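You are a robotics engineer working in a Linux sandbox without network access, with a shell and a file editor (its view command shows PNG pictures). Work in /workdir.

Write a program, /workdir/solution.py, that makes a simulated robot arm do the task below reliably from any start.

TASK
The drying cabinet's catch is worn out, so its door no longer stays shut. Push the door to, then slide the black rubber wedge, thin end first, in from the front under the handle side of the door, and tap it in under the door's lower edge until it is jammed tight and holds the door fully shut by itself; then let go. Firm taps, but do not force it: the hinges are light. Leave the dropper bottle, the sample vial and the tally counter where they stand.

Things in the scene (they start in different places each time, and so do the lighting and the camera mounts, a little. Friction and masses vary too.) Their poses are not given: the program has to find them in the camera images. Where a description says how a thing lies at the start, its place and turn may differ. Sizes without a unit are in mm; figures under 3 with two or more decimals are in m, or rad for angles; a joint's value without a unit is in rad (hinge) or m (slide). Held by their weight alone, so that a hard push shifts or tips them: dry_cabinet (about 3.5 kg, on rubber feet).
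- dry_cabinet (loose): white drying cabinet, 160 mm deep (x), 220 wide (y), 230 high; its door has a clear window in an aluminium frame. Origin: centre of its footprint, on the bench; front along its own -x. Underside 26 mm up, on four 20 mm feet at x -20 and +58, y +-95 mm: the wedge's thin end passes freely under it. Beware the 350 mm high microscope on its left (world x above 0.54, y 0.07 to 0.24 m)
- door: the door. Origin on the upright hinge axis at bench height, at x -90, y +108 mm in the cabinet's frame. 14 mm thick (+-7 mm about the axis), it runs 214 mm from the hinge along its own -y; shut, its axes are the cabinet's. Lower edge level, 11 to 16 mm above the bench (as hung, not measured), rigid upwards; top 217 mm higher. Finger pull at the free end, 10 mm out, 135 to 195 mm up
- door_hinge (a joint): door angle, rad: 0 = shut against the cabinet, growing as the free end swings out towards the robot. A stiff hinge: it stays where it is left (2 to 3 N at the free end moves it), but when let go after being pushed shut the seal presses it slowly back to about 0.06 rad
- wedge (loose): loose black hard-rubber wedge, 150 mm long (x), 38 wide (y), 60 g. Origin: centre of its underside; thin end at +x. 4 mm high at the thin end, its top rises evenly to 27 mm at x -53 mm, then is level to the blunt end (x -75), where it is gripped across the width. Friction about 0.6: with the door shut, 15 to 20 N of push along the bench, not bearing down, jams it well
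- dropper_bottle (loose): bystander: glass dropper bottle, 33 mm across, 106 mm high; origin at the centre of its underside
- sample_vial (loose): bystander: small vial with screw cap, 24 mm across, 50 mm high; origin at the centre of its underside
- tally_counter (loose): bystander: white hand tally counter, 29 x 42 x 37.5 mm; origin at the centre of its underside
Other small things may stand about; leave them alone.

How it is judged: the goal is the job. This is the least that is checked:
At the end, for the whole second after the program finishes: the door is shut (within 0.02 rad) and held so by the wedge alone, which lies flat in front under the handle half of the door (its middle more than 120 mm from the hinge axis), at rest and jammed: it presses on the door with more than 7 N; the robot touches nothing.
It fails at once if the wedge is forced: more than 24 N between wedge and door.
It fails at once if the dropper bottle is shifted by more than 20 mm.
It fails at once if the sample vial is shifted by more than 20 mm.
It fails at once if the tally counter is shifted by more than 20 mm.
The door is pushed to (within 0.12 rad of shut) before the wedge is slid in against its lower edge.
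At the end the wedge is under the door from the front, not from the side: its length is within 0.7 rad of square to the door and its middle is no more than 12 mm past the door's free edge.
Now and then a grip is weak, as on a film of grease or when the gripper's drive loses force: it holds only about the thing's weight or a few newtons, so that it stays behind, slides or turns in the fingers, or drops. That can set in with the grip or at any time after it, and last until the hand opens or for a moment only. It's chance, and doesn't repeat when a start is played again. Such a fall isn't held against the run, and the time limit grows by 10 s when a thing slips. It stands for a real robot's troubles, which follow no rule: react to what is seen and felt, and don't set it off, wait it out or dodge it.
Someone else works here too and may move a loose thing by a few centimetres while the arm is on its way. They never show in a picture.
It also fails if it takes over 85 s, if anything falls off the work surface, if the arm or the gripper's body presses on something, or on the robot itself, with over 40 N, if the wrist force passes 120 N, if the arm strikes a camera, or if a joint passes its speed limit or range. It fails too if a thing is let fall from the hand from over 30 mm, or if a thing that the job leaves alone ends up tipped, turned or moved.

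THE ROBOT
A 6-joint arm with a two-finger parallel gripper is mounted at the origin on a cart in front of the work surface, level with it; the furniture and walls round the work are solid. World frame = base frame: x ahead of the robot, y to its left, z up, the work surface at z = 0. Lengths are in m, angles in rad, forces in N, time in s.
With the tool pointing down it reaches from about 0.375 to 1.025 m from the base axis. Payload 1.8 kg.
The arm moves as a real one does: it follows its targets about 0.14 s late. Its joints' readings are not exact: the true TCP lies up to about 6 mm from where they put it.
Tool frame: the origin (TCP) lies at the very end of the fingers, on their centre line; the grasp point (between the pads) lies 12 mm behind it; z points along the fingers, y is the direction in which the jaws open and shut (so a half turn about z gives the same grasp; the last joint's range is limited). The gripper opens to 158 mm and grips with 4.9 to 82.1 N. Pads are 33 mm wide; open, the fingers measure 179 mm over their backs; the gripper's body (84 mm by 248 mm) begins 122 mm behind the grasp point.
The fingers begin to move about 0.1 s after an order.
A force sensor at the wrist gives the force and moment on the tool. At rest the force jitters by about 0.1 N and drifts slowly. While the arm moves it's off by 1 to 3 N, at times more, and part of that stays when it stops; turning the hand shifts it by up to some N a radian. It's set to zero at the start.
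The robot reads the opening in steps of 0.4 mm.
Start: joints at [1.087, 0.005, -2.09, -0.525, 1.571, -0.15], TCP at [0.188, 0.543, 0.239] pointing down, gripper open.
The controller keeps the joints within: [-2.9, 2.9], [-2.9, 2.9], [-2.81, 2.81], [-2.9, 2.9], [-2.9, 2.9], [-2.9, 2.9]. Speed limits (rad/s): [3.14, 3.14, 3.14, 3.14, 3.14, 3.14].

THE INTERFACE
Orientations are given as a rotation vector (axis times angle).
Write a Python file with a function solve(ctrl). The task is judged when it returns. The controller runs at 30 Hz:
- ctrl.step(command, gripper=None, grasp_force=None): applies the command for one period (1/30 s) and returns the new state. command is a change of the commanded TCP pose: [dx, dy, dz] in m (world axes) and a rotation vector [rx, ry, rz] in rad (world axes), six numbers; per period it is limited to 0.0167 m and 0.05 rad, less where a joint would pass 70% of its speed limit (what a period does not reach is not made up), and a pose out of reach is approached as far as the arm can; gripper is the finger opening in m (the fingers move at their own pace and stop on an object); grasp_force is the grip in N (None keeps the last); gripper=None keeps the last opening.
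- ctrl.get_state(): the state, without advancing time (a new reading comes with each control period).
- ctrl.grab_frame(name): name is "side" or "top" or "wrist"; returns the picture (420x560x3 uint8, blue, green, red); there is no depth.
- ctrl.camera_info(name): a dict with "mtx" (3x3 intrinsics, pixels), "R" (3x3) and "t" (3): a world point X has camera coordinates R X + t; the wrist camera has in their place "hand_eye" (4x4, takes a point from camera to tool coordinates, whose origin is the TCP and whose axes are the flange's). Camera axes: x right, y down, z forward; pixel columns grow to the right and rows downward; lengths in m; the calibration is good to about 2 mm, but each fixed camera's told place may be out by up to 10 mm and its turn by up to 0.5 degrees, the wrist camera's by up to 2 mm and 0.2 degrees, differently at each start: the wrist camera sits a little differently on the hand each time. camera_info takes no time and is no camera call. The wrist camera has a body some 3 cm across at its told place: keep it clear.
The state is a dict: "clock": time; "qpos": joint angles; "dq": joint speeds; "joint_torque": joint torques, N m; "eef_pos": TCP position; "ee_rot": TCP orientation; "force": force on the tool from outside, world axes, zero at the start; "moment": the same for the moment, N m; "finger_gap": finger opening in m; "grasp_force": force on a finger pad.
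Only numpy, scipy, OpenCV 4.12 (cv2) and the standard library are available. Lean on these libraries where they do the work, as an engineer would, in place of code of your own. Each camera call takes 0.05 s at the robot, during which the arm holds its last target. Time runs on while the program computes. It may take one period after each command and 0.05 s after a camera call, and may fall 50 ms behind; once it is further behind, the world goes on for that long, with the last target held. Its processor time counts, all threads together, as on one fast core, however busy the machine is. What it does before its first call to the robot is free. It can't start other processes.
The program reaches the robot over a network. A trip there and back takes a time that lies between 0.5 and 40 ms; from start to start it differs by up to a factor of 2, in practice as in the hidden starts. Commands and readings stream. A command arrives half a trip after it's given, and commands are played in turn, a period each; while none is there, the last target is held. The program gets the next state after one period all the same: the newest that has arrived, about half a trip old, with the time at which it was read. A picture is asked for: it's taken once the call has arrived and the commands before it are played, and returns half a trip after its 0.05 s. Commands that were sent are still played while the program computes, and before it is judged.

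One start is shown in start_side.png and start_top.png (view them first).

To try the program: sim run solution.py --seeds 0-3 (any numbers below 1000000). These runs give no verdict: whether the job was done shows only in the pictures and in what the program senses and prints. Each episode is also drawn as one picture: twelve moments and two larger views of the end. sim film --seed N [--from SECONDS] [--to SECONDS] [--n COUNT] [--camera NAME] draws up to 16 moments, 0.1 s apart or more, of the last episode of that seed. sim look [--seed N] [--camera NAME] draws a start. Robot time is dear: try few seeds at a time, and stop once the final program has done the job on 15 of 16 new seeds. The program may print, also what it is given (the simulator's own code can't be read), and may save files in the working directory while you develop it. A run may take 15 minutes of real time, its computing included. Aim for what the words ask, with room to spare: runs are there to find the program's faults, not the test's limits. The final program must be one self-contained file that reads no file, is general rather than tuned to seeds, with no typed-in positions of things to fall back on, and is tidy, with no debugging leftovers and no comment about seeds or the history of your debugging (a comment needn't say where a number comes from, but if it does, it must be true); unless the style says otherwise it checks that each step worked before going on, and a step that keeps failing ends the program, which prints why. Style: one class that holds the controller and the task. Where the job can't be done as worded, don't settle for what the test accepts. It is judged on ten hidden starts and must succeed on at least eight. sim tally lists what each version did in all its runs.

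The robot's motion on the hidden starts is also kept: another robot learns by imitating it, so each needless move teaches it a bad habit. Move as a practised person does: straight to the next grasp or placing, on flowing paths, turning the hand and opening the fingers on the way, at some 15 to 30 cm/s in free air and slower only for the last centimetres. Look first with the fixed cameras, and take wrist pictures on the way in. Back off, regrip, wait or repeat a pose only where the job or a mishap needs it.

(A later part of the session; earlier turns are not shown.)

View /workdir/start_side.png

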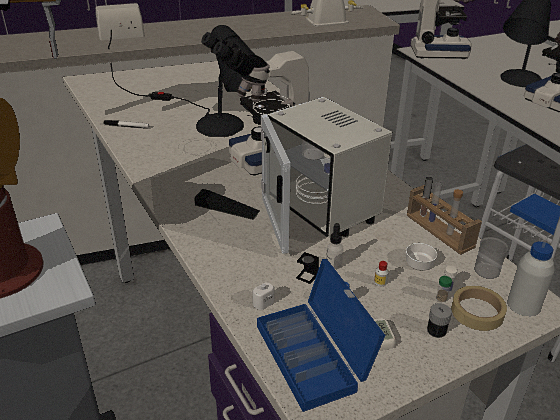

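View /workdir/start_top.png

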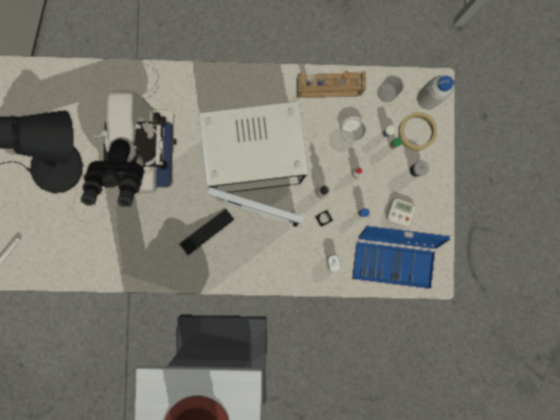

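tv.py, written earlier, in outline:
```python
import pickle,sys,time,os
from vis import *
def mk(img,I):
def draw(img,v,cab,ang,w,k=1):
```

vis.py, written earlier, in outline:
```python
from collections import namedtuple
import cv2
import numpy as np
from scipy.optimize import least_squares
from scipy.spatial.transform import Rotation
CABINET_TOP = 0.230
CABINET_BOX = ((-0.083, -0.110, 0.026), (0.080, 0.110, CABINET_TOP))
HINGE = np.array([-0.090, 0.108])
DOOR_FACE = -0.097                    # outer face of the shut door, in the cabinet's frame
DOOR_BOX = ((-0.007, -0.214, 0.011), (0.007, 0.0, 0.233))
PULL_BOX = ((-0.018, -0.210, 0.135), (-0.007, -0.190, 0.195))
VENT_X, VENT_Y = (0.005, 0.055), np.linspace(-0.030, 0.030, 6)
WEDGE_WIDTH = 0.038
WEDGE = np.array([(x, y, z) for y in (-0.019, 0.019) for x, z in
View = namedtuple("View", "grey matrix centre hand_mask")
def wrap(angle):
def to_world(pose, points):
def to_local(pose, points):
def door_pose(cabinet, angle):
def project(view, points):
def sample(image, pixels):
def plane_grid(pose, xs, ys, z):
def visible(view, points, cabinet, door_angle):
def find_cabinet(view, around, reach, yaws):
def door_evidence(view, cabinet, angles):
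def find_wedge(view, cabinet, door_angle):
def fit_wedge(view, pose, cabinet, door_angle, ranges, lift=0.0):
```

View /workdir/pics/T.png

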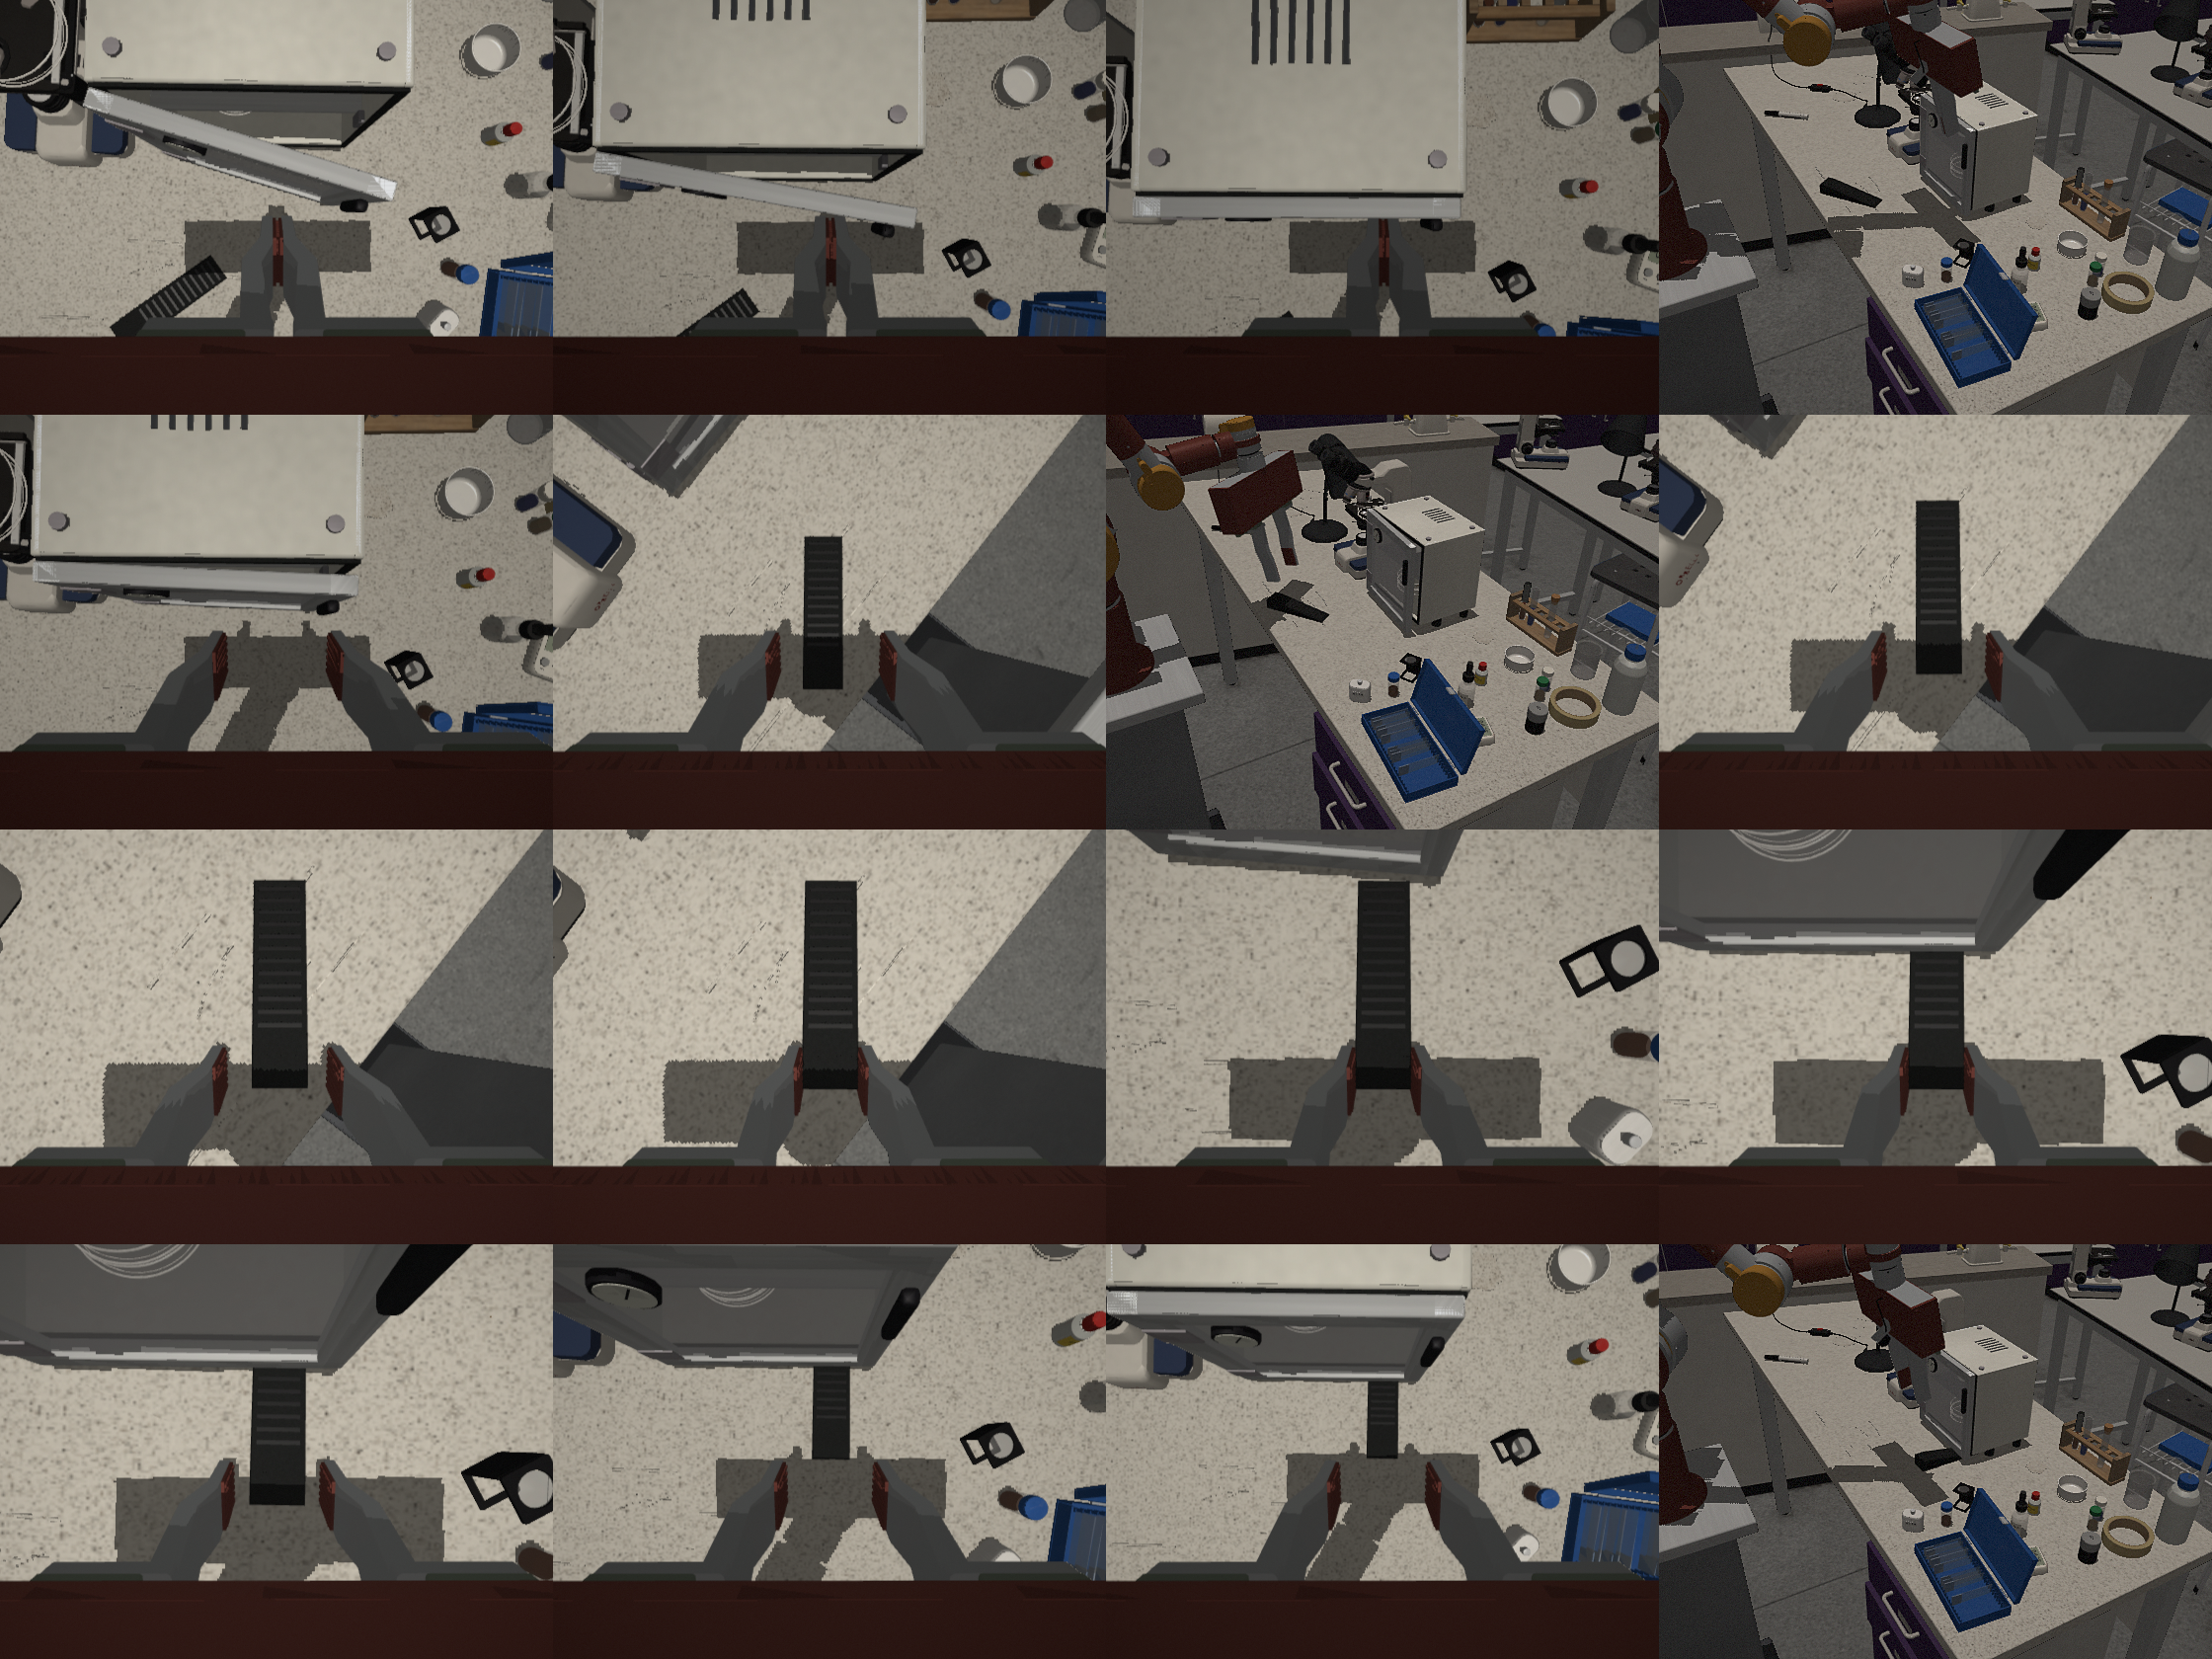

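```bash
cd /workdir; cat > m2.py <<'E'
import pickle,numpy as np,cv2
from tv import *
def bp(I,uv,z):
    C=-I['R'].T@I['t'];d=I['R'].T@np.linalg.solve(I['mtx'],[*uv,1]);return (C+d*(z-C[2])/d[2]).round(3)
rows=[]
for s in range(1,10):
    d=pickle.load(open(f'd/s{s}.pkl','rb'));v=mk(d['top'],d['top_i'])
    xs=np.arange(.8,.32,-.001);ys=np.arange(.3,-.42,-.001)
    G=plane_grid((0,0,0),xs,ys,.03).transpose(1,0,2);uv=project(v,G).astype('f4');a=cv2.remap(d['top'],uv[...,0],uv[...,1],cv2.INTER_CUBIC)
    for y in(-.25,-.3,.07,.24):cv2.line(a,(int((.3-y)*1e3),0),(int((.3-y)*1e3),480),(0,0,255))
    for x in(.54,.6):cv2.line(a,(0,int((.8-x)*1e3)),(300,int((.8-x)*1e3)),(0,0,255))
    rows.append(a)
cv2.imwrite('pics/T.png',np.vstack([np.hstack(rows[i:i+3]) for i in(0,3,6)]))
d=pickle.load(open('d/exp2.pkl','rb'));e=pickle.load(open('d/e732304.pkl','rb'))
g=lambda a:cv2.resize((255*(a/255.)**.6).astype('u1'),None,fx=3,fy=3,interpolation=cv2.INTER_CUBIC)
cv2.imwrite('pics/T0.png',np.hstack([g(d['fr'][8][1][:240,60:300]),g(d['fr'][-1][1][:240,100:340]),g(e['fr'][7][1][:240,60:300])]))
E
python3 m2.py
```

View /workdir/pics/T.png

View /workdir/pics/T0.png

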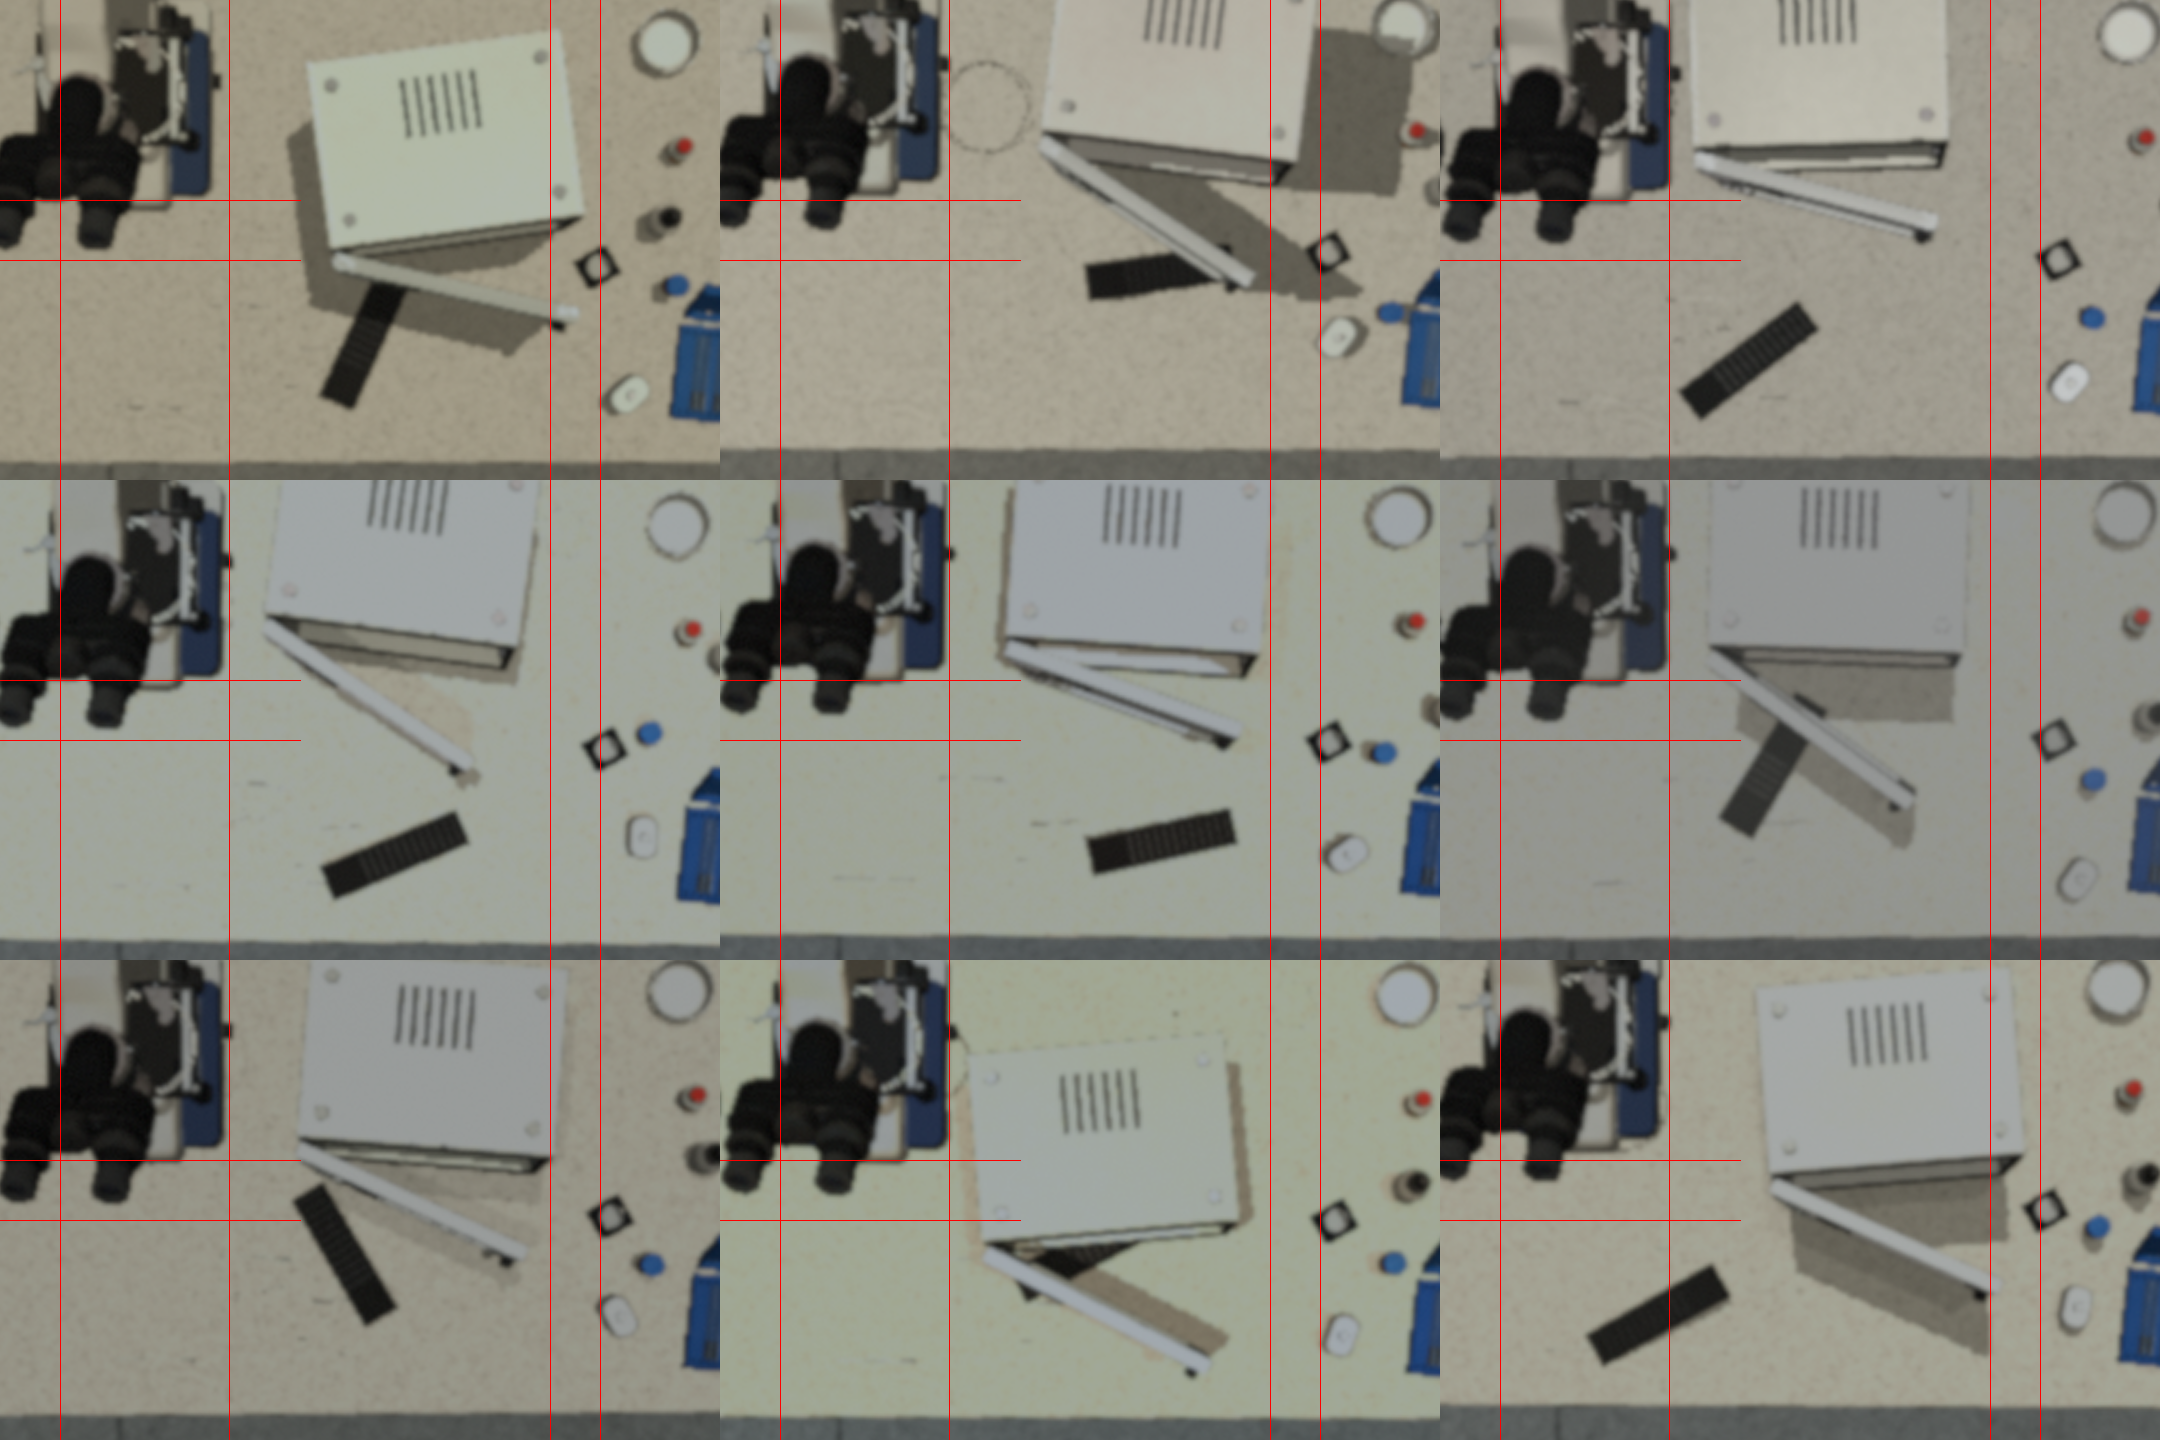

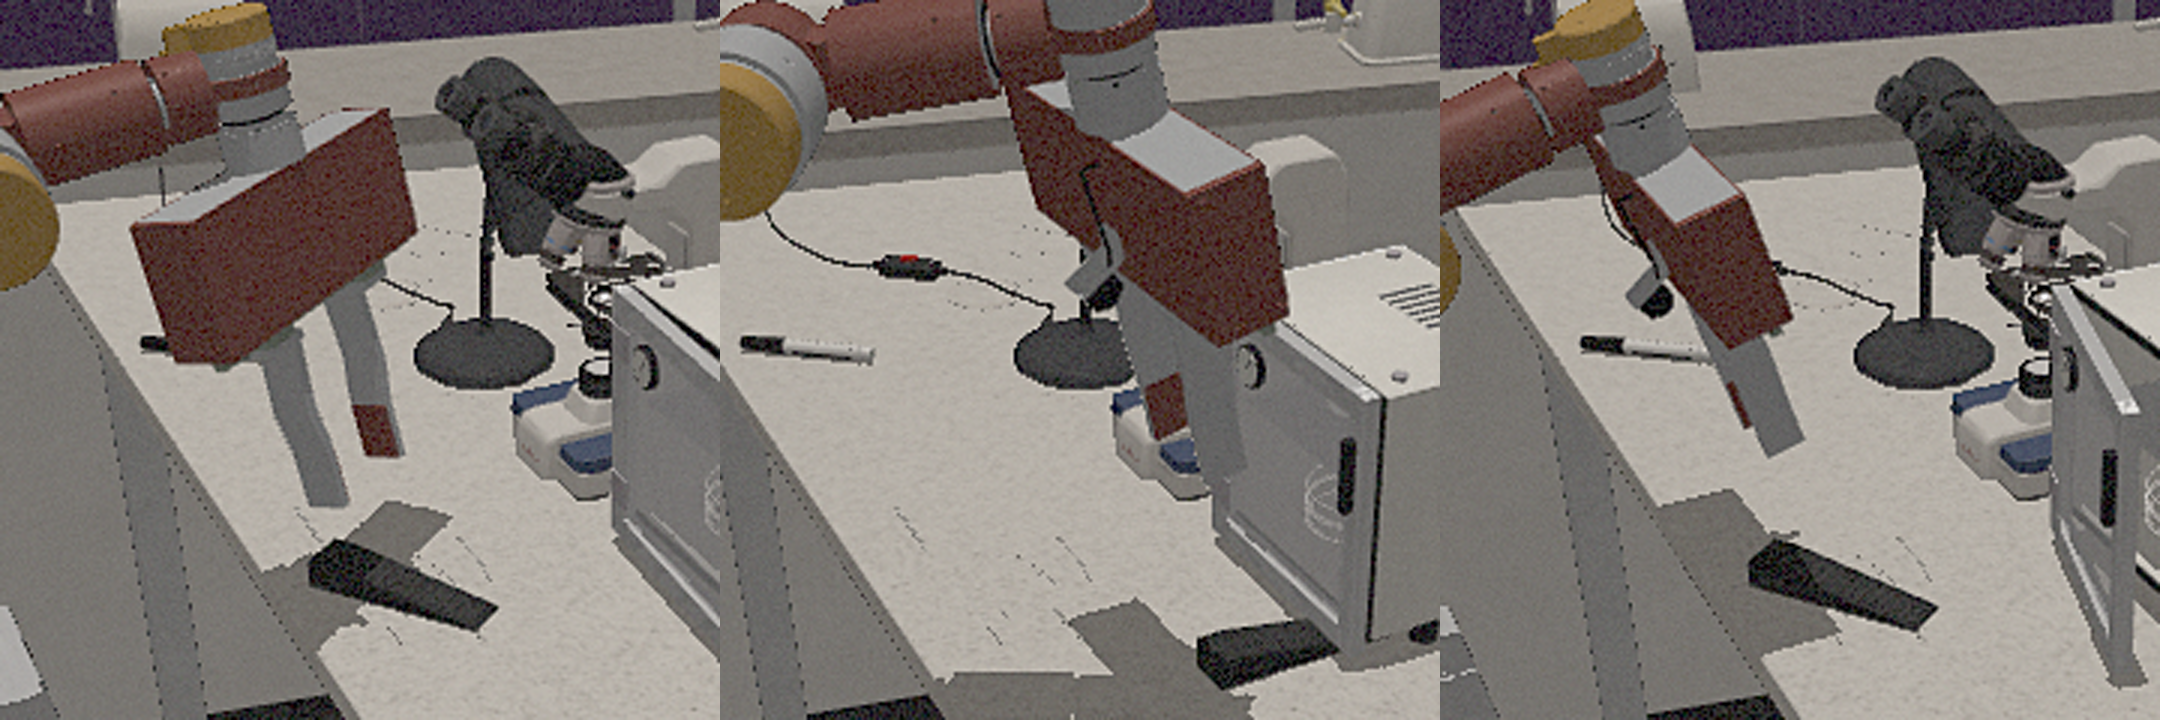

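```bash
cd /workdir; cat > plan.py <<'E'
from vis import *
from scipy.interpolate import BSpline
import itertools

MICROSCOPE = (((0.595, 0.07, -1.0), (0.90, 0.24, 0.35)), ((0.54, 0.07, 0.22), (0.90, 0.24, 0.35)))
PAD_HALF = 0.0165
CAMERA_AT = (0.077, -0.004, -0.228)
SHOULDER_Z, SIDE_OFFSET, WRIST_LINK, TOOL_LENGTH = 0.3041, 0.0862, 0.200, 0.3053
MIN_FOLD, MAX_LAST_JOINT = 0.148, 2.87
METRIC = np.array([1, 1, 1, 0.19, 0.3])
LANE = 0.155
OPEN, COMFORT = 0.066, 0.018
Grasp = namedtuple("Grasp", "along turn lean")


def hand_axes(poses):
    yaw, tilt = poses[..., 3], poses[..., 4]
    cy, sy, ct, st = np.cos(yaw), np.sin(yaw), np.cos(tilt), np.sin(tilt)
    return np.stack([np.stack([ct * cy, ct * sy, st], -1), np.stack([sy, -cy, 0 * st], -1),
                     np.stack([st * cy, st * sy, -ct], -1)], -2)


def hand_shape(gap):
    body = [(x, y, z, 0) for x in (-0.042, 0.042) for y in np.linspace(-0.124, 0.124, 9) for z in (-0.134, -0.215)]
    fingers = [(x, side * (gap / 2 + back), z, 0) for x in (-PAD_HALF, PAD_HALF) for side in (-1, 1)
               for back, z in ((0.011, 0), (0.025, -0.08))]
    rest = [(*CAMERA_AT, 0.02), (-0.07, 0, -0.14, 0.025), (0, 0, -0.305, 0.05), (0, 0.124, -0.134, 0), (0, -0.124, -0.134, 0)]
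    return np.array(body + fingers + rest)


def box_distance(points, box):
    beyond = np.maximum(box[0] - points, points - box[1])
    return np.linalg.norm(np.maximum(beyond, 0), axis=-1) + np.minimum(beyond.max(-1), 0)


def joint_room(poses):
    axes = hand_axes(poses)
    tool_x, tool_z = axes[..., 0, :], axes[..., 2, :]
    wrist = poses[..., :3] - TOOL_LENGTH * tool_z
    radius = np.hypot(wrist[..., 0], wrist[..., 1])
    base = np.arctan2(wrist[..., 1], wrist[..., 0]) - np.arcsin(np.minimum(SIDE_OFFSET / radius, 1))
    sideways = np.stack([-np.sin(base), np.cos(base), 0 * base], -1)
    link = np.cross(tool_z, sideways)
    link /= np.linalg.norm(link, axis=-1, keepdims=True)
    fold = np.linalg.norm(wrist - WRIST_LINK * link - SIDE_OFFSET * sideways - (0, 0, SHOULDER_Z), axis=-1)
    last = np.arctan2(np.sum(tool_x * np.cross(tool_z, link), -1), np.sum(tool_x * link, -1))
    last = base - poses[..., 3] + wrap(last - base + poses[..., 3])
    return np.stack([fold - MIN_FOLD, 0.1 * (MAX_LAST_JOINT - np.abs(last))], -1) + 0.008


def hand_room(poses, gap, cabinet, door_angle):
    shape = hand_shape(gap)
    points = poses[..., None, :3] + shape[:, :3] @ hand_axes(poses)
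    solids = [(to_local(cabinet, points), ((-0.083, -0.11, -1), CABINET_BOX[1])),
              (to_local(door_pose(cabinet, door_angle), points), ((-0.015, -0.214, -1), (0.1, 0.005, 0.233))),
              (points, MICROSCOPE[0]), (points, MICROSCOPE[1])]
    room = [(box_distance(local, box) - shape[:, 3]).min(-1) for local, box in solids]
    return np.concatenate([np.stack(room, -1), joint_room(poses)], -1)


def hand_on(wedge, grasp, height):
    return np.r_[to_world(wedge, (grasp.along, 0)), height + PAD_HALF * abs(np.sin(grasp.lean)),
                 wedge[2] + grasp.turn, grasp.lean * np.cos(grasp.turn)]


def held_outline(poses, grasp):
    outline = np.array([(x - grasp.along, y) for x in np.linspace(-0.075, 0.075, 7) for y in (-0.019, 0.019)])
    c, s = np.cos(poses[..., 3, None] - grasp.turn), np.sin(poses[..., 3, None] - grasp.turn)
    return poses[..., None, :2] + np.stack([c * outline[:, 0] - s * outline[:, 1], s * outline[:, 0] + c * outline[:, 1]], -1)


def route(head, tail, room, free=(0, 1, 2, 3, 4), count=4):
    head, tail = np.atleast_2d(head), np.atleast_2d(tail)
    control = np.vstack([head, np.linspace(head[-1], tail[0], count + 2)[1:-1], tail])
    n, rows, free = len(control), np.arange(count) + len(head), list(free)
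    knots = np.r_[0, 0, 0, np.linspace(0, 1, n - 2), 1, 1, 1]
    basis = BSpline.design_matrix(np.linspace(0, 1, 4 * n), knots, 3).toarray()
    basis = basis[basis[:, rows].sum(1) > 0.1]
    bend = np.vstack([np.diff(np.eye(n), 2, axis=0), 0.6 * np.diff(np.eye(n), axis=0)]) * 0.06

    def points(x):
        full = control.copy()
        full[np.ix_(rows, free)] = x.reshape(count, -1) / METRIC[free]
        return full

    def residual(x):
        full = points(x)
        return np.r_[(bend @ (full * METRIC)[:, free]).ravel(), np.maximum(COMFORT - room(basis @ full), 0).ravel()]

    def jacobian(x):
        nudges = np.vstack([np.zeros(5), 1e-3 * np.diag(1 / METRIC)[free]])
        lack = np.maximum(COMFORT - room(basis @ points(x) + nudges[:, None]), 0)
        slopes = np.einsum("fsk,sc->skcf", (lack[1:] - lack[0]) / 1e-3, basis[:, rows])
        return np.vstack([np.kron(bend[:, rows], np.eye(len(free))), slopes.reshape(-1, x.size)])

    x = least_squares(residual, (control * METRIC)[np.ix_(rows, free)].ravel(), jacobian, x_scale=1.0,
                      ftol=0.01, max_nfev=14).x
    return BSpline(knots, points(x), 3)(np.linspace(0, 1, 240)), room(basis @ points(x)).min()


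def lane_pose(cabinet, depth):
    return np.r_[to_world(cabinet, (DOOR_FACE + depth - 0.075, HINGE[1] - LANE)), cabinet[2]]


def rank_grasps(wedge, cabinet, door, yaw_now):
    options = []
    for along, turn, lean, depth in itertools.product((-0.058, -0.03, 0.0), (0, -np.pi), (0.1, 0.0, 0.25, -0.15, -0.3, -0.45), (0.022, -0.02, -0.06)):
        grasp = Grasp(along, turn, lean)
        start = np.r_[wedge[:2], wrap(wedge[2] + turn) - turn]
        options.append((grasp, start, depth))
    poses = np.array([[hand_on(s, g, 0.006), hand_on(s, g, 0.06), hand_on(lane_pose(cabinet, d), g, 0.006),
                       hand_on(lane_pose(cabinet, min(d - 0.01, -0.022)), g, 0.01),
                       hand_on(lane_pose(cabinet, d), Grasp(-0.098, g.turn, 0.0), 0.012),
                       hand_on(lane_pose(cabinet, 0.055), Grasp(-0.092, g.turn, 0.1), 0.012)] for g, s, d in options])
    room = hand_room(poses, OPEN, cabinet, door)
    room[:, -1, :4] = 1
    room = room.min((1, 2))
    cost = np.array([4 * (g.along + 0.058) + abs(g.lean - 0.1) - 4 * d for g, _, d in options])
    cost += 0.12 * (np.abs(poses[:, 0, 3] - yaw_now) + np.abs(poses[:, 2, 3] - poses[:, 0, 3]))
    cost += 40 * np.maximum(COMFORT - room, 0)
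    return [options[k] for k in np.argsort(cost) if room[k] > 0.008]


def carry_route(grasp, wedge, depth, cabinet, door):
    start = hand_on(wedge, grasp, 0.006)
    goal = hand_on(lane_pose(cabinet, depth), grasp, 0.008)
    entry = hand_on(lane_pose(cabinet, min(depth - 0.01, -0.022)), grasp, 0.009)
    door_frame = door_pose(cabinet, door)
    block = ((-0.007, -0.22), (0.2, 0.005))
    overlap = max(0.008 - box_distance(to_local(door_frame, held_outline(start, grasp)), block).min(), 0)
    lifted = start + np.r_[-overlap * np.cos(cabinet[2]), -overlap * np.sin(cabinet[2]), 0.003 if overlap else 0.012, 0, 0]
    right = min(held_outline(np.array([start, entry]), grasp)[..., 1].min(), to_world(cabinet, (-0.08, -0.11))[1]) - COMFORT

    def room(poses):
        outline = held_outline(poses, grasp)
        wedge_room = [box_distance(to_local(door_frame, outline), block) + 0.006,
                      box_distance(outline, np.array(MICROSCOPE[0])[:, :2]), outline[..., 1] - right]
        return np.concatenate([hand_room(poses, WEDGE_WIDTH, cabinet, door), np.stack(wedge_room, -1).min(-2)], -1)

    return route([start, lifted], [entry, (entry + goal) / 2, goal], room, free=(0, 1, 3), count=5)
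E
cat > mc.py <<'E'
from plan import *
import time
np.set_printoptions(precision=3,suppress=True,linewidth=200)
rng=np.random.default_rng(0);n=0;st={};T=[]
while n<300:
    cab=rng.uniform((.61,-.18,-.15),(.72,-.08,.15));a=rng.uniform(.25,.6);w=rng.uniform((.40,-.2,-np.pi),(.53,.15,np.pi))
    X=np.array([(x,y,min(.027,.004+.023*(.075-x)/.128)) for x in np.linspace(-.075,.075,16) for y in(-.019,.019)]);W=to_world(w,X)
    L=to_local(door_pose(cab,a),W)
    if np.any((L[:,0]>-.007)&(L[:,1]<0)&(L[:,1]>-.214)&(L[:,2]>.014)) or W[:,0].min()<.345 or W[:,1].min()<-.28:continue
    n+=1;t=time.process_time()
    o=rank_grasps(w,cab,.07,cab[2]);t1=time.process_time()-t;res='nograsp';rs=[]
    for k,(g,s,d) in enumerate(o[:4]):
        p,r=carry_route(g,s,d,cab,.07);rs.append(r)
        res='noroute'
        if r>.005:res='ok%d'%k+(' B' if g.turn else ' A')+(' std' if g.along<-.05 and d>0 else ' alt');break
    T.append((t1,time.process_time()-t))
    st[res]=st.get(res,0)+1
    if res[:2]=='no':print(res,cab,w,'rel',np.r_[to_local(cab,w[:2]),wrap(w[2]-cab[2])],np.array(rs))
print(sorted(st.items()),np.percentile(T,(50,90,100),axis=0))
E
python3 mc.py
```

```text
nograsp [ 0.624 -0.113  0.044] [0.45  0.149 3.021] rel [-0.162  0.269  2.977] []
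nograsp [ 0.66  -0.1   -0.081] [ 0.453 -0.131 -2.571] rel [-0.204 -0.047 -2.491] []
nograsp [ 0.708 -0.098 -0.006] [ 0.504  0.123 -1.469] rel [-0.205  0.22  -1.463] []
nograsp [ 0.669 -0.136  0.129] [ 0.495  0.015 -2.963] rel [-0.153  0.172 -3.093] []
nograsp [ 0.699 -0.113  0.138] [ 0.497  0.101 -1.589] rel [-0.171  0.24  -1.726] []
nograsp [ 0.631 -0.122  0.031] [ 0.409 -0.025  1.534] rel [-0.219  0.104  1.503] []
nograsp [ 0.629 -0.141 -0.131] [ 0.411 -0.062  2.347] rel [-0.227  0.05   2.478] []
nograsp [ 0.706 -0.117 -0.001] [ 0.488 -0.089  1.325] rel [-0.218  0.028  1.326] []
nograsp [ 0.661 -0.129  0.087] [ 0.475 -0.131  1.936] rel [-0.185  0.014  1.849] []
nograsp [ 0.676 -0.114  0.124] [ 0.509 -0.066 -1.096] rel [-0.161  0.069 -1.22 ] []
nograsp [ 0.67  -0.169 -0.028] [ 0.497  0.098 -2.269] rel [-0.18   0.262 -2.241] []
nograsp [ 0.665 -0.105  0.124] [ 0.512  0.046 -1.295] rel [-0.133  0.168 -1.419] []
nograsp [ 0.657 -0.121 -0.113] [0.489 0.088 2.493] rel [-0.19   0.189  2.606] []
nograsp [ 0.674 -0.176  0.063] [ 0.507 -0.014  1.968] rel [-0.156  0.172  1.905] []
nograsp [ 0.7   -0.141 -0.01 ] [0.488 0.093 1.619] rel [-0.214  0.232  1.628] []
nograsp [ 0.639 -0.097 -0.098] [0.525 0.051 3.019] rel [-0.128  0.136  3.117] []
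nograsp [ 0.673 -0.082  0.101] [ 0.516  0.021 -0.902] rel [-0.147  0.118 -1.004] []
nograsp [ 0.668 -0.157  0.083] [ 0.475 -0.012  1.08 ] rel [-0.18   0.16   0.997] []
nograsp [ 0.672 -0.086 -0.034] [ 0.514  0.113 -2.838] rel [-0.165  0.194 -2.805] []
nograsp [ 0.718 -0.137  0.103] [ 0.514  0.13  -1.496] rel [-0.176  0.286 -1.599] []
nograsp [ 0.611 -0.132 -0.095] [0.517 0.136 0.653] rel [-0.12   0.258  0.748] []
nograsp [ 0.694 -0.119 -0.053] [0.463 0.15  1.734] rel [-0.245  0.256  1.787] []
nograsp [ 0.696 -0.093 -0.055] [ 0.477  0.053 -2.215] rel [-0.226  0.134 -2.16 ] []
nograsp [ 0.635 -0.152  0.128] [0.45  0.014 1.031] rel [-0.162  0.188  0.903] []
nograsp [ 0.683 -0.172  0.025] [ 0.503  0.006 -2.321] rel [-0.175  0.182 -2.346] []
nograsp [ 0.688 -0.157 -0.107] [ 0.487 -0.05  -2.282] rel [-0.211  0.085 -2.175] []
nograsp [ 0.642 -0.14   0.141] [ 0.502 -0.034 -2.326] rel [-0.124  0.125 -2.467] []
nograsp [ 0.678 -0.153 -0.034] [ 0.499  0.099 -2.307] rel [-0.187  0.246 -2.273] []
nograsp [ 0.711 -0.151  0.094] [ 0.519  0.071 -1.905] rel [-0.171  0.239 -1.999] []
nograsp [ 0.658 -0.08   0.108] [0.425 0.041 1.627] rel [-0.219  0.146  1.52 ] []
nograsp [ 0.707 -0.122 -0.023] [ 0.507  0.025 -1.808] rel [-0.203  0.143 -1.786] []
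nograsp [ 0.624 -0.167  0.123] [ 0.507  0.113 -1.72 ] rel [-0.082  0.293 -1.842] []
nograsp [ 0.693 -0.13   0.103] [ 0.487  0.069 -1.089] rel [-0.185  0.219 -1.192] []
nograsp [ 0.704 -0.18   0.04 ] [ 0.482 -0.112 -1.824] rel [-0.22   0.077 -1.863] []
nograsp [ 0.679 -0.13  -0.094] [ 0.515 -0.008  1.295] rel [-0.175  0.107  1.389] []
nograsp [ 0.655 -0.091  0.108] [0.449 0.05  1.316] rel [-0.19   0.162  1.208] []
nograsp [ 0.62  -0.156  0.091] [ 0.45   0.085 -1.4  ] rel [-0.147  0.255 -1.491] []
nograsp [ 0.695 -0.109 -0.047] [ 0.522  0.04  -0.834] rel [-0.18   0.14  -0.786] []
nograsp [ 0.71  -0.097  0.107] [ 0.438  0.077 -1.415] rel [-0.252  0.202 -1.521] []
nograsp [ 0.701 -0.13  -0.019] [ 0.511 -0.098 -1.461] rel [-0.191  0.029 -1.442] []
nograsp [ 0.673 -0.128  0.034] [ 0.466 -0.067 -1.529] rel [-0.205  0.068 -1.563] []
nograsp [ 0.666 -0.13  -0.077] [ 0.456  0.096 -1.473] rel [-0.227  0.209 -1.397] []
nograsp [ 0.713 -0.087  0.09 ] [ 0.512 -0.04  -2.349] rel [-0.196  0.065 -2.439] []
nograsp [ 0.704 -0.098 -0.109] [ 0.467  0.06  -1.457] rel [-0.252  0.132 -1.347] []
nograsp [ 0.663 -0.169  0.02 ] [ 0.418  0.08  -1.609] rel [-0.24   0.254 -1.629] []
nograsp [ 0.662 -0.125 -0.034] [0.49  0.04  1.706] rel [-0.178  0.159  1.74 ] []
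nograsp [ 0.71  -0.179  0.031] [ 0.513  0.136 -2.927] rel [-0.186  0.321 -2.958] []
nograsp [ 0.701 -0.135  0.087] [ 0.517  0.082 -1.112] rel [-0.164  0.231 -1.199] []
nograsp [ 0.71  -0.165 -0.072] [ 0.497 -0.182 -1.452] rel [-0.211 -0.033 -1.38 ] []
nograsp [ 0.651 -0.095 -0.149] [0.444 0.016 2.738] rel [-0.221  0.079  2.887] []
nograsp [ 0.63  -0.132 -0.111] [ 0.449  0.043 -1.151] rel [-0.199  0.154 -1.04 ] []
nograsp [ 0.716 -0.164 -0.123] [ 0.484 -0.106  1.293] rel [-0.237  0.029  1.417] []
nograsp [ 0.648 -0.124  0.143] [ 0.463 -0.131 -1.445] rel [-0.185  0.019 -1.588] []
nograsp [ 0.614 -0.082 -0.127] [ 0.428 -0.152  1.85 ] rel [-0.176 -0.094  1.977] []
nograsp [ 0.627 -0.146 -0.146] [0.442 0.095 2.902] rel [-0.218  0.212  3.048] []
nograsp [ 0.678 -0.121 -0.118] [ 0.499 -0.012  1.085] rel [-0.191  0.086  1.204] []
nograsp [ 0.626 -0.123  0.082] [ 0.512  0.066 -0.957] rel [-0.098  0.197 -1.039] []
nograsp [ 0.667 -0.143  0.115] [ 0.486 -0.001 -1.259] rel [-0.163  0.161 -1.374] []
nograsp [ 0.613 -0.159 -0.016] [ 0.416 -0.039  1.762] rel [-0.199  0.117  1.778] []
nograsp [ 0.706 -0.093 -0.007] [0.497 0.077 2.923] rel [-0.211  0.168  2.929] []
nograsp [ 0.614 -0.169 -0.006] [0.52  0.097 2.956] rel [-0.095  0.265  2.962] []
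nograsp [ 0.656 -0.103  0.149] [0.492 0.116 2.479] rel [-0.129  0.241  2.329] []
nograsp [ 0.706 -0.152 -0.028] [ 0.526 -0.107  1.008] rel [-0.181  0.04   1.037] []
nograsp [ 0.694 -0.165  0.111] [0.524 0.111 2.811] rel [-0.138  0.294  2.7  ] []
nograsp [ 0.627 -0.08   0.067] [ 0.519  0.049 -1.049] rel [-0.099  0.137 -1.115] []
nograsp [ 0.642 -0.1   -0.094] [0.486 0.12  1.966] rel [-0.176  0.204  2.059] []
nograsp [ 0.645 -0.089  0.03 ] [0.472 0.016 1.956] rel [-0.17   0.11   1.926] []
nograsp [ 0.674 -0.16   0.141] [0.494 0.041 2.66 ] rel [-0.15   0.224  2.519] []
nograsp [ 0.715 -0.168 -0.037] [ 0.485 -0.082 -1.579] rel [-0.234  0.077 -1.542] []
nograsp [ 0.666 -0.178 -0.083] [ 0.516 -0.039  1.68 ] rel [-0.161  0.125  1.764] []
nograsp [ 0.636 -0.094  0.079] [ 0.521  0.101 -0.703] rel [-0.099  0.204 -0.783] []
nograsp [ 0.632 -0.134 -0.076] [0.424 0.11  2.494] rel [-0.226  0.228  2.57 ] []
nograsp [ 0.695 -0.091 -0.059] [ 0.518  0.002 -2.865] rel [-0.182  0.083 -2.806] []
nograsp [ 0.64  -0.107  0.018] [ 0.445 -0.197 -1.2  ] rel [-0.196 -0.087 -1.217] []
nograsp [ 0.642 -0.121 -0.044] [ 0.436  0.086 -1.15 ] rel [-0.215  0.197 -1.106] []
nograsp [ 0.648 -0.091  0.125] [ 0.414 -0.109  1.832] rel [-0.234  0.011  1.707] []
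nograsp [ 0.665 -0.155 -0.052] [ 0.498 -0.102  1.136] rel [-0.17   0.044  1.188] []
nograsp [ 0.702 -0.171  0.055] [ 0.507 -0.137 -2.01 ] rel [-0.194  0.044 -2.065] []
nograsp [ 0.643 -0.153 -0.058] [ 0.434 -0.189 -1.89 ] rel [-0.206 -0.048 -1.832] []
nograsp [ 0.702 -0.158  0.099] [ 0.527  0.064 -2.418] rel [-0.153  0.238 -2.517] []
nograsp [ 0.617 -0.112  0.058] [ 0.43   0.032 -2.479] rel [-0.178  0.154 -2.536] []
nograsp [ 0.679 -0.123 -0.043] [ 0.494 -0.137 -2.153] rel [-0.184 -0.022 -2.11 ] []
nograsp [ 0.649 -0.164 -0.01 ] [ 0.492 -0.074 -1.969] rel [-0.158  0.089 -1.959] []
nograsp [ 0.614 -0.083  0.019] [ 0.442  0.142 -2.764] rel [-0.168  0.228 -2.783] []
nograsp [ 0.718 -0.17   0.074] [ 0.498 -0.114  1.558] rel [-0.215  0.072  1.484] []
nograsp [ 0.65  -0.091  0.112] [ 0.412 -0.08  -1.969] rel [-0.235  0.037 -2.081] []
nograsp [ 0.658 -0.157  0.063] [0.459 0.124 1.362] rel [-0.181  0.293  1.298] []
nograsp [ 0.618 -0.086 -0.032] [ 0.423 -0.018 -1.756] rel [-0.198  0.062 -1.724] []
nograsp [ 0.682 -0.149  0.149] [ 0.473 -0.136 -1.285] rel [-0.204  0.045 -1.434] []
nograsp [ 0.616 -0.114 -0.121] [0.452 0.032 2.011] rel [-0.18   0.125  2.132] []
nograsp [ 0.704 -0.141  0.144] [ 0.487 -0.119  1.308] rel [-0.211  0.053  1.164] []
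nograsp [ 0.681 -0.113 -0.136] [0.489 0.116 2.802] rel [-0.221  0.201  2.938] []
nograsp [ 0.681 -0.099 -0.063] [ 0.526 -0.045 -0.798] rel [-0.158  0.044 -0.735] []
nograsp [ 0.671 -0.109  0.043] [ 0.522 -0.04   1.283] rel [-0.145  0.076  1.24 ] []
nograsp [ 0.676 -0.164  0.148] [ 0.487 -0.106 -1.939] rel [-0.178  0.085 -2.087] []
nograsp [ 0.62  -0.124 -0.087] [ 0.499  0.012 -1.147] rel [-0.132  0.126 -1.06 ] []
nograsp [ 0.677 -0.158  0.079] [ 0.469 -0.075 -2.114] rel [-0.2    0.099 -2.193] []
nograsp [ 0.644 -0.091 -0.091] [0.407 0.    1.697] rel [-0.244  0.069  1.788] []
nograsp [ 0.655 -0.085  0.056] [ 0.438  0.144 -1.618] rel [-0.204  0.241 -1.674] []
nograsp [ 0.664 -0.134 -0.009] [ 0.493  0.085 -2.29 ] rel [-0.174  0.218 -2.281] []
nograsp [ 0.671 -0.106 -0.09 ] [ 0.51   0.003 -2.319] rel [-0.17   0.093 -2.229] []
nograsp [ 0.658 -0.173  0.14 ] [ 0.514 -0.016 -1.155] rel [-0.12   0.176 -1.295] []
nograsp [ 0.619 -0.124 -0.032] [ 0.411 -0.036 -2.287] rel [-0.211  0.081 -2.255] []
nograsp [ 0.711 -0.171 -0.041] [ 0.437  0.073 -1.313] rel [-0.285  0.232 -1.272] []
nograsp [ 0.72  -0.096  0.067] [ 0.517  0.092 -0.985] rel [-0.189  0.201 -1.052] []
nograsp [ 0.689 -0.14  -0.004] [ 0.493 -0.093  1.656] rel [-0.195  0.046  1.66 ] []
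nograsp [ 0.685 -0.116 -0.146] [0.48  0.012 2.11 ] rel [-0.221  0.097  2.255] []
nograsp [ 0.685 -0.126  0.099] [0.488 0.132 1.934] rel [-0.171  0.277  1.835] []
nograsp [ 0.615 -0.094 -0.036] [ 0.441  0.033 -0.848] rel [-0.178  0.12  -0.813] []
nograsp [ 0.647 -0.115  0.083] [ 0.411 -0.117 -2.223] rel [-0.235  0.018 -2.305] []
nograsp [ 0.62  -0.107 -0.112] [ 0.467  0.026 -3.05 ] rel [-0.167  0.115 -2.939] []
nograsp [ 0.625 -0.098 -0.133] [ 0.411 -0.139  1.575] rel [-0.207 -0.069  1.707] []
nograsp [ 0.635 -0.172  0.136] [ 0.448 -0.024 -2.533] rel [-0.165  0.172 -2.669] []
nograsp [ 0.686 -0.12  -0.145] [ 0.472  0.067 -1.   ] rel [-0.239  0.154 -0.854] []
nograsp [ 0.669 -0.133 -0.066] [0.494 0.035 2.553] rel [-0.186  0.156  2.62 ] []
nograsp [ 0.648 -0.104 -0.002] [ 0.446 -0.058 -1.426] rel [-0.202  0.045 -1.424] []
nograsp [ 0.696 -0.128  0.032] [ 0.463 -0.138  2.009] rel [-0.233 -0.003  1.977] []
nograsp [ 0.637 -0.12   0.056] [ 0.416 -0.144 -2.246] rel [-0.222 -0.012 -2.302] []
nograsp [ 0.641 -0.131  0.102] [ 0.474  0.09  -3.011] rel [-0.143  0.237 -3.114] []
nograsp [ 0.675 -0.125  0.095] [ 0.507 -0.007 -2.83 ] rel [-0.156  0.134 -2.925] []
nograsp [ 0.65  -0.152 -0.088] [ 0.508  0.071 -1.218] rel [-0.161  0.21  -1.13 ] []
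nograsp [ 0.711 -0.122 -0.042] [0.528 0.063 2.584] rel [-0.191  0.177  2.626] []
nograsp [ 0.612 -0.108  0.146] [ 0.464  0.05  -1.125] rel [-0.123  0.178 -1.271] []
nograsp [ 0.648 -0.142  0.084] [0.478 0.078 2.703] rel [-0.151  0.233  2.619] []
nograsp [ 0.682 -0.142  0.01 ] [ 0.461  0.129 -2.218] rel [-0.217  0.273 -2.228] []
nograsp [ 0.699 -0.119 -0.085] [ 0.505  0.105 -0.925] rel [-0.212  0.207 -0.84 ] []
nograsp [ 0.696 -0.174  0.009] [ 0.525  0.044 -0.914] rel [-0.169  0.22  -0.923] []
nograsp [ 0.635 -0.11  -0.009] [ 0.493  0.066 -1.164] rel [-0.143  0.176 -1.155] []
nograsp [ 0.617 -0.102 -0.034] [0.51  0.087 0.672] rel [-0.113  0.186  0.706] []
nograsp [ 0.626 -0.096 -0.063] [0.495 0.137 2.481] rel [-0.145  0.224  2.544] []
nograsp [ 0.614 -0.134 -0.093] [ 0.424  0.074 -1.381] rel [-0.208  0.19  -1.288] []
nograsp [ 0.665 -0.125 -0.117] [0.459 0.017 2.283] rel [-0.221  0.117  2.4  ] []
[('nograsp', 132), ('ok0 A alt', 22), ('ok0 A std', 104), ('ok0 B alt', 40), ('ok0 B std', 2)] [[0.027 0.049]
 [0.035 0.08 ]
 [0.04  0.119]]
```

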